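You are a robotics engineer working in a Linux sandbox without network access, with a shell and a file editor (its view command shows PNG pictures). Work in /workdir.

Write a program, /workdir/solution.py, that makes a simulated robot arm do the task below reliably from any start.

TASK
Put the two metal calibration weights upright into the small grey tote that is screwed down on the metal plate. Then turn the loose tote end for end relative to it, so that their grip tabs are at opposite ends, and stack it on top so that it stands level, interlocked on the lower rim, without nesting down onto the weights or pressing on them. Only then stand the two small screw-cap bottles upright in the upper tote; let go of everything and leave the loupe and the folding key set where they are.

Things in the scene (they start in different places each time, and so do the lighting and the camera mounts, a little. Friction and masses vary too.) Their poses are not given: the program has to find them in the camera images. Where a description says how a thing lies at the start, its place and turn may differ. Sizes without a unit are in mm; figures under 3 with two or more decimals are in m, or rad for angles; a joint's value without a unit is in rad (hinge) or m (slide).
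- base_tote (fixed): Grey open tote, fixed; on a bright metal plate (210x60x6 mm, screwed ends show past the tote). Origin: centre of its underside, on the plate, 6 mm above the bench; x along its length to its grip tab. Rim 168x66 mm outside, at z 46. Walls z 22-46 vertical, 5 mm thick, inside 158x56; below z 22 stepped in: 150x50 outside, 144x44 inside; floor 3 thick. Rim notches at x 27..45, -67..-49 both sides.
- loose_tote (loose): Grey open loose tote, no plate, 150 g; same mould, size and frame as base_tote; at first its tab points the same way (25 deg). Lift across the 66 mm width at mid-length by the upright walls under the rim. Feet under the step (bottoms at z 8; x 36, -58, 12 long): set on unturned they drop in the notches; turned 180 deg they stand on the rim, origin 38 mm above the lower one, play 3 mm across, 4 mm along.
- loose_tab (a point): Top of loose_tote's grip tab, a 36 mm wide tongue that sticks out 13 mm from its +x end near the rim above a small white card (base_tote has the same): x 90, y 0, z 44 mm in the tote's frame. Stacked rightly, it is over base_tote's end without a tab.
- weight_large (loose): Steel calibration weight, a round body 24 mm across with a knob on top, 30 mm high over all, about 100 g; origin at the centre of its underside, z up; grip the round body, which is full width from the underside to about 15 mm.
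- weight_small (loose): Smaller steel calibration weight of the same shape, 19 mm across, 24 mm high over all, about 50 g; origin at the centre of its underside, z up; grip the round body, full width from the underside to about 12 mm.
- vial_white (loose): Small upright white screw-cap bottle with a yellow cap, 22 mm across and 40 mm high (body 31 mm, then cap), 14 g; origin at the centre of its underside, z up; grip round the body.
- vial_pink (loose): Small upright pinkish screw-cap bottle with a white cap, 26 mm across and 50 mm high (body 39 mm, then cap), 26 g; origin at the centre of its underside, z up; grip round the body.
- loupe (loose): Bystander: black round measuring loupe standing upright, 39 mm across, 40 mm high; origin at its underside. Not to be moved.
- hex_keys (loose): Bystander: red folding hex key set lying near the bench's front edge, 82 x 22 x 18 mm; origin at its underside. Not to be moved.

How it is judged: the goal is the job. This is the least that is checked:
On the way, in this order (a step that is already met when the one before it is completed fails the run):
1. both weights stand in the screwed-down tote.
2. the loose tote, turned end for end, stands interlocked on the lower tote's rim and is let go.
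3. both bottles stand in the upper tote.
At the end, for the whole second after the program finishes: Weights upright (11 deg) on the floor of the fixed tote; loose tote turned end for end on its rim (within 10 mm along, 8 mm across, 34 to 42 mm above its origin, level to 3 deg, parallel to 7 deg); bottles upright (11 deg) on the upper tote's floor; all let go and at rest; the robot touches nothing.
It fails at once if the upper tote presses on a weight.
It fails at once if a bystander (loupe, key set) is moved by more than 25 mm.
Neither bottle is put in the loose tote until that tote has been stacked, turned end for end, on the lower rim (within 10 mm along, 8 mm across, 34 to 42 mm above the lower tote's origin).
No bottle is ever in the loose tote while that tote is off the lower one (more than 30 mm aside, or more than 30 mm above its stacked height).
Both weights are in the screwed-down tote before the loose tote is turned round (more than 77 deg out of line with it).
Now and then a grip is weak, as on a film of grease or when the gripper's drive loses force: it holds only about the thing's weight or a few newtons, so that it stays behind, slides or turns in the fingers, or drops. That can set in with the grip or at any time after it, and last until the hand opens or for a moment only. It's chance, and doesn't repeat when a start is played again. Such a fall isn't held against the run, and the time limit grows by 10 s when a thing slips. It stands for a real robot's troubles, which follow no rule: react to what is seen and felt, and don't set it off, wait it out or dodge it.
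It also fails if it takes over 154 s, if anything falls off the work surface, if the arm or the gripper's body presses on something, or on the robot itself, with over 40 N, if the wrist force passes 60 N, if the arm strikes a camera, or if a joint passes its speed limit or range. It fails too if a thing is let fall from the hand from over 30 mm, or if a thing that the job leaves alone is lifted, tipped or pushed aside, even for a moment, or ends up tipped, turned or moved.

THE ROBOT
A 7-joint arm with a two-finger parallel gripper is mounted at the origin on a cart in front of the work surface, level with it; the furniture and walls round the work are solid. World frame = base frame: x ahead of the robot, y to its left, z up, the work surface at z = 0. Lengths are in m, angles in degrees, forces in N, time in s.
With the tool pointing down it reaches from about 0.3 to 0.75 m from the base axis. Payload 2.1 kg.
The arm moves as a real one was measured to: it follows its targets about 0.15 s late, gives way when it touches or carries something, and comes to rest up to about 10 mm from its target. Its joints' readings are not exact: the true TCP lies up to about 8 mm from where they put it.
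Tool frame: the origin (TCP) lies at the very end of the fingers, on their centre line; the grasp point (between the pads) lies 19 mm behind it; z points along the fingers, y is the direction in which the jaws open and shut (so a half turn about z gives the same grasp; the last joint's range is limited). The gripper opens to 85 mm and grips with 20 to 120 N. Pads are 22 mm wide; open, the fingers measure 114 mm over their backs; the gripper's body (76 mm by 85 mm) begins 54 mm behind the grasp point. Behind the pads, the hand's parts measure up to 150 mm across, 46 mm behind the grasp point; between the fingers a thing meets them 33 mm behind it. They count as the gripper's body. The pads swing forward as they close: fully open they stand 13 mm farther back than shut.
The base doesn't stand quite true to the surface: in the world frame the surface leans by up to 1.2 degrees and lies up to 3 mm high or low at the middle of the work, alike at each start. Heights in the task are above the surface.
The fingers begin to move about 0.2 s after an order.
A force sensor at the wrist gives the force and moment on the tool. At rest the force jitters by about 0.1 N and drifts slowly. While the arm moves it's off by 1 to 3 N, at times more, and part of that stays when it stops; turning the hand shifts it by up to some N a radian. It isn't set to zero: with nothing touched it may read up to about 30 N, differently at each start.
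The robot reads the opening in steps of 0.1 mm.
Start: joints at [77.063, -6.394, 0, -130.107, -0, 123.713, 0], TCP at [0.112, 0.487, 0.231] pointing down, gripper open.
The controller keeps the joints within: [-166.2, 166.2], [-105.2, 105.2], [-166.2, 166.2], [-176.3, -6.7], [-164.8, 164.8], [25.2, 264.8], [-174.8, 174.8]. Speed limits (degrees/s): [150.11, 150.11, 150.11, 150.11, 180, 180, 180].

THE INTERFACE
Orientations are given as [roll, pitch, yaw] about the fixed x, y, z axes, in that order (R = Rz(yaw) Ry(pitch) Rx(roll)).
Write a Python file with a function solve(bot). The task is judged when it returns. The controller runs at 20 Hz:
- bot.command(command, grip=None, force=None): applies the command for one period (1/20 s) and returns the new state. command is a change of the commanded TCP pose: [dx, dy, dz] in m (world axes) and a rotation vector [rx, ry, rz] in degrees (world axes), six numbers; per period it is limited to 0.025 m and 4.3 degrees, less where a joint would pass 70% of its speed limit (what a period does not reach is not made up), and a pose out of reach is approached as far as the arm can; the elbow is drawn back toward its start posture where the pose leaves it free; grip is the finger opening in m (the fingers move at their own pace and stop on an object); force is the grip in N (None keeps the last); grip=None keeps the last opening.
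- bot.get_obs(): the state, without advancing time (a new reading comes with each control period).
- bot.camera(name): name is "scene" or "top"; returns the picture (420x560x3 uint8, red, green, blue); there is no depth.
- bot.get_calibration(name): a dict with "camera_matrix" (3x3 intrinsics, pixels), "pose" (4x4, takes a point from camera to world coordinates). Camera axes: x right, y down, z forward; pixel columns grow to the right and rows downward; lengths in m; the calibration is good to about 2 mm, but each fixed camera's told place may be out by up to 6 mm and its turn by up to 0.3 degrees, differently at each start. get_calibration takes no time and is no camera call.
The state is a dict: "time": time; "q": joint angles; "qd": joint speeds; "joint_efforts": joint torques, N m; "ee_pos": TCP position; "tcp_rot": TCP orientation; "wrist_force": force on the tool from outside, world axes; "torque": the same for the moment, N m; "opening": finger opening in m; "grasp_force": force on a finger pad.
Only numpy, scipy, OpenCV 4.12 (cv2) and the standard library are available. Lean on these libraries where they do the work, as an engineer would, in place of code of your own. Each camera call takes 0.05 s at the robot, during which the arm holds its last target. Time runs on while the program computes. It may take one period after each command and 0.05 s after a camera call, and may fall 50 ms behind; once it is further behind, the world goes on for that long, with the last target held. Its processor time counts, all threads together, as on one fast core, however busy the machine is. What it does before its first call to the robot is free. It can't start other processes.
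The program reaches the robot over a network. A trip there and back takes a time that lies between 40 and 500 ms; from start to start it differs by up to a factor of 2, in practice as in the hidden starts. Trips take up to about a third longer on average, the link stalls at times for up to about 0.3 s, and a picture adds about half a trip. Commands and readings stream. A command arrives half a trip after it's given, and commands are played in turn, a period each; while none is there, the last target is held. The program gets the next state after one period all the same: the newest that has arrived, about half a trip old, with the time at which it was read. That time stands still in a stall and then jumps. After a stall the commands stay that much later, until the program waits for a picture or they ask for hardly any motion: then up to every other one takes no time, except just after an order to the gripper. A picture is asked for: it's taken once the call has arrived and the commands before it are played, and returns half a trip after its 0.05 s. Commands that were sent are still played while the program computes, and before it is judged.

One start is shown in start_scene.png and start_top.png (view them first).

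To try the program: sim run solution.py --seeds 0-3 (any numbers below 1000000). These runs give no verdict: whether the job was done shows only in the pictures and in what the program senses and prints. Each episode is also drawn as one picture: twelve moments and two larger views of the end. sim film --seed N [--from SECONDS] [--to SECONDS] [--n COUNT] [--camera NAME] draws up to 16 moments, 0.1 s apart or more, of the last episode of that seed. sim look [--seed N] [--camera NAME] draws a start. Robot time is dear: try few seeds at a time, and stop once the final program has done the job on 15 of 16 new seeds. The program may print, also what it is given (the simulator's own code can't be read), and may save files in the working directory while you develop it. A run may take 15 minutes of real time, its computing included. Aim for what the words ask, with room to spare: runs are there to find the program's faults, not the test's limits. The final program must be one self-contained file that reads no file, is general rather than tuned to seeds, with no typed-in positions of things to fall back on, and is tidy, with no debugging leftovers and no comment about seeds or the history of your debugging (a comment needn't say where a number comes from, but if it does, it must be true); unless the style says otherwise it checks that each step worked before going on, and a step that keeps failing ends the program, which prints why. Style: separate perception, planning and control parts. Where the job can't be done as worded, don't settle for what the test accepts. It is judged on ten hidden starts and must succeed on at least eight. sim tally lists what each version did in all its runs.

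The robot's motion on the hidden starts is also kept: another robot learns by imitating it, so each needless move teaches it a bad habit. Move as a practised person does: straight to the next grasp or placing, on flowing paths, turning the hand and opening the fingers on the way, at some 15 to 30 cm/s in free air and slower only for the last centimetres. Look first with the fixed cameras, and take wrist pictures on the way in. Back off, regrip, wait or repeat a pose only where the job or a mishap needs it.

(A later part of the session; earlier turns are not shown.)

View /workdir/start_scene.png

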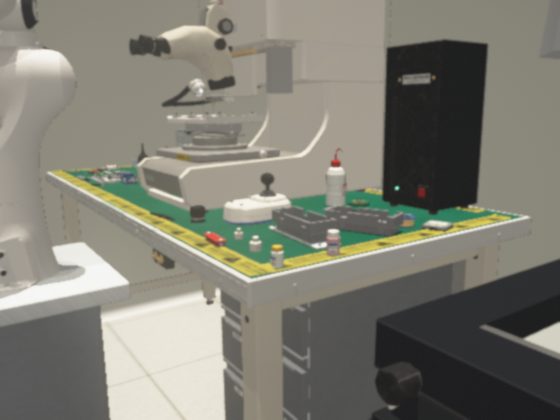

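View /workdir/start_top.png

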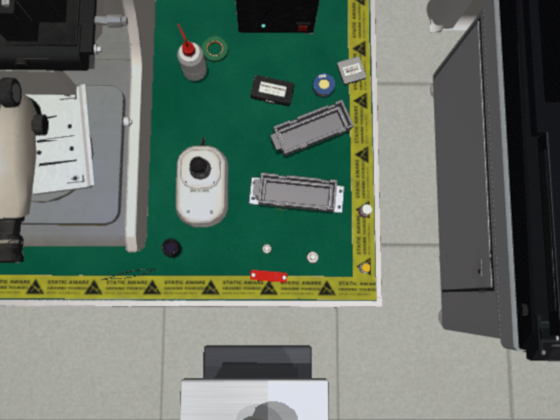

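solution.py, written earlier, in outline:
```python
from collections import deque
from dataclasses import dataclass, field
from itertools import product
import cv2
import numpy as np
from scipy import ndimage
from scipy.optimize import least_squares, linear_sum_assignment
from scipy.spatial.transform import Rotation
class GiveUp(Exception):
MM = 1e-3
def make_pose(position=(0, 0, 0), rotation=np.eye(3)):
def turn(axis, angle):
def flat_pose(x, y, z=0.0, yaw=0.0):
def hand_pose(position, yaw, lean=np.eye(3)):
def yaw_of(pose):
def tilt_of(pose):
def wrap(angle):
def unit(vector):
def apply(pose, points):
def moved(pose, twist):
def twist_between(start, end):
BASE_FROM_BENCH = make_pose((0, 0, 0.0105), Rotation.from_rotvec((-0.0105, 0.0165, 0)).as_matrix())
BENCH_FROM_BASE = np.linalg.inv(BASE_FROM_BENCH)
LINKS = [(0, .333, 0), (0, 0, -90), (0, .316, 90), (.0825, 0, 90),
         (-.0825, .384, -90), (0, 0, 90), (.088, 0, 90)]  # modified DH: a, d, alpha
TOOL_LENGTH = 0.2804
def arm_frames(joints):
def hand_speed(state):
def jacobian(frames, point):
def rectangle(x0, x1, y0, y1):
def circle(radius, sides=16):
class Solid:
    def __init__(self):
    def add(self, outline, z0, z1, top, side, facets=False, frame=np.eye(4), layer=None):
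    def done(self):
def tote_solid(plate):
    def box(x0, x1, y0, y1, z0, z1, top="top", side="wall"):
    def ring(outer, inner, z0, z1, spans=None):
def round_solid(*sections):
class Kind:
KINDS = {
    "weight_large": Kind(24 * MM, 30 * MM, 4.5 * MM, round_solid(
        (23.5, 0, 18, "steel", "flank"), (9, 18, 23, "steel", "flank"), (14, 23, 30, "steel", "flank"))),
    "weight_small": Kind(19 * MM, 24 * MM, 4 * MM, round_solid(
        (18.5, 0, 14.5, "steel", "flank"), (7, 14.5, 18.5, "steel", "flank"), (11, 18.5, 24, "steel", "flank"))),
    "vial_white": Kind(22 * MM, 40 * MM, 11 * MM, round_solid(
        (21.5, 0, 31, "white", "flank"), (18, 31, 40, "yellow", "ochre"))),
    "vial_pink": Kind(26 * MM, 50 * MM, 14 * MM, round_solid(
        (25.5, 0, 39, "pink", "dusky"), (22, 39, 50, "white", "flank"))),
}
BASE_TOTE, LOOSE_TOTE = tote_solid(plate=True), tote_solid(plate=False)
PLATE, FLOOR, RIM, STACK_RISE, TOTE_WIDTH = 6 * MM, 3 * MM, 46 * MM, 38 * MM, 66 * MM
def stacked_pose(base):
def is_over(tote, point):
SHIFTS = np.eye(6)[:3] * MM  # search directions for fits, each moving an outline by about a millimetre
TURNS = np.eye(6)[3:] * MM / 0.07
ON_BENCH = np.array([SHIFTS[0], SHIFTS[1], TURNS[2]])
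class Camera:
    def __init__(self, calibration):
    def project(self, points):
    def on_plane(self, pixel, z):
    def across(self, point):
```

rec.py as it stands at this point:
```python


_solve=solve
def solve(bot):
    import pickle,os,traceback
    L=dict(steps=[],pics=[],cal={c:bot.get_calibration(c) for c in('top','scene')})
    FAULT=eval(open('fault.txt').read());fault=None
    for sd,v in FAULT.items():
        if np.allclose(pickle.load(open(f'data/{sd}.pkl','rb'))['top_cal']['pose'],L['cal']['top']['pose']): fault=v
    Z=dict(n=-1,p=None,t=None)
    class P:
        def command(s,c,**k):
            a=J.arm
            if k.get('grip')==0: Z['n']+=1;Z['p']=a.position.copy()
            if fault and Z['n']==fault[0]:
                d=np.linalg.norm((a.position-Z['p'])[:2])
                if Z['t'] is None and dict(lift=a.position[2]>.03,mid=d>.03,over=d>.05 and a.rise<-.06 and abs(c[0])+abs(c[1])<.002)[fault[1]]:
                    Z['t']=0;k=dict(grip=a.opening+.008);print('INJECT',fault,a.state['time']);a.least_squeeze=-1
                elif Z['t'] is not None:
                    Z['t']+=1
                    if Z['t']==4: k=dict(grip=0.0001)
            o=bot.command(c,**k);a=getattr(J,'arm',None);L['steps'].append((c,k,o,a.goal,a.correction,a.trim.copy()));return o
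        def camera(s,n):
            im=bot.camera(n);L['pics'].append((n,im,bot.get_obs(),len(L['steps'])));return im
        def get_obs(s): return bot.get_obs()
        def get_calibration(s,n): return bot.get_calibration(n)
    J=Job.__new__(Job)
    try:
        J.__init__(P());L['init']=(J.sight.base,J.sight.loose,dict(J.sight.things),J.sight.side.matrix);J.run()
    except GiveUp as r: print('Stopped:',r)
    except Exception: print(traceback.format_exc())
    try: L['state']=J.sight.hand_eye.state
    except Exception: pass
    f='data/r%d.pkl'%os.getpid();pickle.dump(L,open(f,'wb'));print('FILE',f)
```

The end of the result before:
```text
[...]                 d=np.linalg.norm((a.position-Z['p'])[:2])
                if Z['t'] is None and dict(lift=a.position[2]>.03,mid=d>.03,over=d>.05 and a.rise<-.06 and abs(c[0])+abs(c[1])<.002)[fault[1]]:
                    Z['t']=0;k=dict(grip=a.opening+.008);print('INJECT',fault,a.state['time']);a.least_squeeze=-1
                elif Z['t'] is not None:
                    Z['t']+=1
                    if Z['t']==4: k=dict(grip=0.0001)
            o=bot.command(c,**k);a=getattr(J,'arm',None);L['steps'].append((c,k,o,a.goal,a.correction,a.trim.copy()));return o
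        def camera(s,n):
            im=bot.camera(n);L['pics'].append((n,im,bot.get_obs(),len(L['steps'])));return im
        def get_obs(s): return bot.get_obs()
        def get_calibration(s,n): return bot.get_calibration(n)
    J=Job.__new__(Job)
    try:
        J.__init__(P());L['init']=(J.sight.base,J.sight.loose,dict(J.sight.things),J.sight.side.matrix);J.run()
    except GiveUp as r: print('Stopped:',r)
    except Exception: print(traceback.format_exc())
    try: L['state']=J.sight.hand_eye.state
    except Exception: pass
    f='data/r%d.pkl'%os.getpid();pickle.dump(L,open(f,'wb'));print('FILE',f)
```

```bash
cd /workdir && sed -n 345,450p p1.py; export OPENBLAS_NUM_THREADS=1; cat > chk.py <<'E'
import pickle,numpy as np
from solution import *
class B:
    def __init__(s,d): s.d=d
    def camera(s,n): return s.d[n]
    def get_calibration(s,n): return s.d[n+'_cal']
for sd in range(44):
    S=Sight(B(pickle.load(open(f'data/{sd}.pkl','rb'))))
    g,e=plan_tote_grasp(S,0.)
    b=lambda p:np.arctan2(p[1,3],p[0,3])
    print(sd,np.round(S.base[:2,3],2),round(np.degrees(yaw_of(S.base))),np.round(S.loose[:2,3],2),round(np.degrees(wrap(yaw_of(S.loose)-yaw_of(S.base)))),'|',round(np.degrees(g.yaw-b(S.loose))),round(np.degrees(e-b(S.base))),round(g.opening*1e3),round(clearance(obstacles(S,'loose_tote'),g)*1e3))
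E
python3 chk.py
```

```text
    for count, tolerance in enumerate(tolerances):
        normal, gradient = prior + 10 * np.eye(len(amounts)), -prior @ amounts
        for patch in patches:
            difference = patch.compare(pose, tolerance, palette).ravel()
            if count % 2 == 0:
                patch.slopes = np.array([(patch.draw(moved(pose, d)) - patch.draw(moved(pose, -d))).ravel() / 2
                                         for d in directions])
            weighted = patch.slopes * np.repeat(patch.weights, 3)
            normal += weighted @ patch.slopes.T
            gradient += weighted @ difference
        amounts += np.clip(1.4 * np.linalg.solve(normal, gradient), -3, 3)
        pose = moved(start, amounts @ directions)
    return pose, amounts


class Plan:
    """The top picture redrawn as a map of the arm's reach, at one height."""
    X0, Y0, SHAPE = 0.28, -0.32, (0.54, 0.56)

    def __init__(self, camera, picture, z, cell):
        self.z, self.cell = z, cell
        rows, cols = np.mgrid[:int(self.SHAPE[0] / cell), :int(self.SHAPE[1] / cell)]
        self.points = np.dstack([self.X0 + rows * cell, self.Y0 + cols * cell, np.full(rows.shape, z)])
        self.pixels = camera.project(self.points).astype(np.float32)
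        self.rgb = self.sample(picture)
        red, green, blue = self.rgb.transpose(2, 0, 1) + 4
        self.mat = np.clip((green / red - 1.15) / 0.35, 0, 1)
        self.yellow = np.clip((np.minimum(red, green) / blue - 1.3) / 0.6, 0, 1)
        self.neutral = (1 - self.mat) * (1 - self.yellow) * np.clip((1.7 - red / green) / 0.3, 0, 1)

    def sample(self, picture):
        return cv2.remap(picture.astype(np.float32), self.pixels, None, cv2.INTER_LINEAR,
                         borderMode=cv2.BORDER_REPLICATE)

    def offsets(self, reach):
        n = int(reach / self.cell)
        return np.mgrid[-n:n + 1, -n:n + 1] * self.cell

    @staticmethod
    def respond(layer, kernel, outside=0):
        return outside * kernel.sum() + cv2.filter2D(np.float32(layer - outside), -1, np.float32(kernel),
                                                     borderType=cv2.BORDER_CONSTANT)


def tote_candidates(plan, half_length):
    """(score, x, y, yaw up to a half turn) of the two grey shapes most like a tote of this length."""
    grey = plan.neutral * (plan.rgb.mean(2) > 25)
    dx, dy = plan.offsets(0.13)
    yaws, scores = np.radians(np.arange(0, 180, 6)), []
    for yaw in yaws:
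        along, across = abs(dx * np.cos(yaw) + dy * np.sin(yaw)), dy * np.cos(yaw) - dx * np.sin(yaw)
        inside, left, right, ends, beyond = (region / region.sum() for region in (
            (along < half_length) & (abs(across) < 0.032),
            (along < 0.084) & (abs(across - 0.044) < 0.006),
            (along < 0.084) & (abs(across + 0.044) < 0.006),
            (abs(along - half_length + 0.009) < 0.008) & (abs(across) < 0.028),
            (abs(along - half_length - 0.011) < 0.008) & (abs(across) < 0.030)))
        scores.append(np.minimum(*(plan.respond(grey, inside - 0.8 * side + 0.4 * (ends - beyond), outside=1)
                                   for side in (left, right))))
    scores, found = np.array(scores), []
    for _ in range(2):
        k, row, col = np.unravel_index(scores.argmax(), scores.shape)
        found.append((scores.max(), *plan.points[row, col, :2], yaws[k]))
        scores[:, np.linalg.norm(plan.points - plan.points[row, col], axis=2) < 0.065] = -1
    return found


def fit_tote(camera, picture, solid, x, y, yaw, z):
    """Pose of a tote standing level at height z, its tab at whichever end fits better."""
    pose = flat_pose(x, y, z, yaw)
    patch = Patch(camera, picture, solid, pose, margin=13)
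    poses = [fit([patch], pose @ flat_pose(0, 0, 0, half_turn), ON_BENCH, (50, 50, 40, 30, 20, 15, 12, 12))[0]
             for half_turn in (0, np.pi)]
    paint_out([patch] * 2, poses)
    return min(poses, key=patch.misfit)


def find_totes(camera, picture):
    """Poses of the fixed and of the loose tote, both standing on the bench."""
    plan = Plan(camera, picture, 0.030, 4 * MM)
    pairs = [(base, loose) for base, loose in product(tote_candidates(plan, 0.105), tote_candidates(plan, 0.086))
             if np.hypot(base[1] - loose[1], base[2] - loose[2]) > 0.06]
    base, loose = max(pairs, key=lambda pair: pair[0][0] + pair[1][0])
    if min(base[0], loose[0]) < 0.7:
        raise GiveUp("the two totes are not to be seen")
    return (fit_tote(camera, picture, BASE_TOTE, *base[1:], PLATE),
            fit_tote(camera, picture, LOOSE_TOTE, *loose[1:], 0.0))


def find_spots(camera, picture, hidden):
    """Places (x, y) of small spots that are paler, and of those more orange, than all round them."""
    plan = Plan(camera, picture, 0.030, 2 * MM)
    dx, dy = plan.offsets(0.024)
    core = np.hypot(dx, dy) < 0.008
    around = [np.hypot(dx - 0.019 * np.cos(a), dy - 0.019 * np.sin(a)) < 0.005 for a in np.arange(8) * np.pi / 4]
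    red, green, blue = plan.rgb.transpose(2, 0, 1)
    orange = np.clip(2 * red - green - blue, 0, None) * plan.yellow * (green > 0.6 * red)
    allowed = (plan.sample(hidden) < 0.5) & (np.linalg.norm(plan.points, axis=2) < 0.78)
    spots = []
    for layer in (blue, orange):
        contrast = np.sort([plan.respond(layer, core / core.sum() - a / a.sum(), outside=255) for a in around], 0)
        response = contrast[:2].mean(0) * allowed
        peaks = np.argwhere((response == ndimage.maximum_filter(response, 11)) & (response > 40))
        spots.append([plan.points[p][:2] for p in sorted(map(tuple, peaks), key=lambda p: -response[p])])
    return spots

0 [ 0.68 -0.1 ] 95 [ 0.46 -0.18] 108 | 44 103 84 18
1 [ 0.52 -0.07] 80 [ 0.66 -0.17] 61 | -25 88 84 72
2 [ 0.56 -0.11] 82 [ 0.66 -0.18] 7 | -77 92 83 8
3 [ 0.59 -0.14] 92 [ 0.68 -0.09] -1 | 99 -75 81 8
4 [ 0.57 -0.07] 81 [ 0.68 -0.12] -177 | 94 88 84 12
5 [ 0.68 -0.11] 84 [ 0.56 -0.1 ] 13 | -73 94 84 10
6 [ 0.59 -0.14] 88 [0.72 0.02] 165 | 71 101 77 6
7 [ 0.7  -0.04] 84 [ 0.55 -0.05] 147 | 57 87 84 34
8 [ 0.56 -0.06] 96 [ 0.67 -0.16] -14 | 95 -78 83 8
9 [ 0.7  -0.06] 96 [ 0.5  -0.05] -146 | -45 -80 84 21
10 [ 0.56 -0.14] 83 [ 0.68 -0.06] 23 | -69 96 84 9
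11 [ 0.43 -0.06] 80 [ 0.68 -0.11] 50 | -41 88 84 15
12 [ 0.68 -0.08] 83 [ 0.47 -0.09] -138 | -44 -91 84 44
13 [ 0.69 -0.1 ] 85 [ 0.51 -0.17] -133 | -30 -87 84 22
14 [ 0.69 -0.07] 98 [ 0.49 -0.13] -128 | -16 -76 83 9
15 [ 0.59 -0.1 ] 88 [ 0.69 -0.1 ] 178 | 94 98 83 8
16 [ 0.68 -0.12] 87 [ 0.56 -0.11] 10 | -72 97 84 17
17 [ 0.55 -0.09] 87 [ 0.68 -0.06] 178 | 90 97 84 13
18 [0.71 0.  ] 81 [ 0.63 -0.14] 91 | 6 81 84 14
19 [ 0.68 -0.05] 84 [ 0.56 -0.15] -158 | -60 -92 84 9
20 [ 0.7  -0.08] 91 [ 0.57 -0.16] -13 | 93 -83 84 17
21 [ 0.56 -0.14] 81 [ 0.68 -0.17] 0 | 96 -84 84 16
22 [ 0.7  -0.07] 93 [ 0.56 -0.17] -119 | -9 -82 84 62
23 [ 0.54 -0.1 ] 82 [ 0.65 -0.09] 5 | -86 92 83 8
24 [ 0.68 -0.05] 90 [ 0.59 -0.16] -168 | -63 -86 83 8
25 [ 0.55 -0.14] 88 [ 0.66 -0.1 ] -6 | 91 -79 83 8
26 [ 0.55 -0.11] 94 [ 0.69 -0.12] -18 | 86 -75 84 14
27 [ 0.69 -0.08] 87 [ 0.47 -0.08] -21 | 76 -87 84 37
28 [ 0.57 -0.07] 81 [ 0.68 -0.05] 10 | -85 89 83 8
29 [ 0.53 -0.12] 85 [ 0.67 -0.13] 2 | -81 99 84 31
30 [ 0.54 -0.13] 92 [ 0.65 -0.06] -2 | 95 -74 84 9
31 [ 0.68 -0.09] 89 [ 0.49 -0.1 ] -57 | 45 -83 84 30
32 [ 0.7  -0.03] 86 [ 0.6  -0.12] -169 | -72 -92 81 8
33 [ 0.68 -0.09] 85 [ 0.54 -0.05] 92 | 2 92 84 13
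34 [ 0.52 -0.15] 93 [ 0.68 -0.08] 5 | -75 109 84 16
35 [ 0.67 -0.1 ] 91 [ 0.44 -0.16] -177 | -67 -81 84 26
36 [ 0.53 -0.08] 88 [ 0.69 -0.12] -2 | 96 -83 84 13
37 [ 0.68 -0.13] 94 [ 0.5  -0.07] -124 | -22 -75 84 12
38 [ 0.49 -0.15] 93 [ 0.69 -0.1 ] -2 | 99 -70 84 21
39 [ 0.67 -0.14] 86 [ 0.45 -0.11] -9 | 91 -82 84 14
40 [0.7  0.01] 81 [ 0.58 -0.14] 25 | -61 80 84 36
41 [ 0.51 -0.09] 97 [0.69 0.01] 143 | 60 107 84 12
42 [ 0.57 -0.08] 94 [ 0.7  -0.12] -19 | 85 -78 84 14
43 [ 0.55 -0.11] 97 [ 0.66 -0.17] 164 | 95 108 83 8
```

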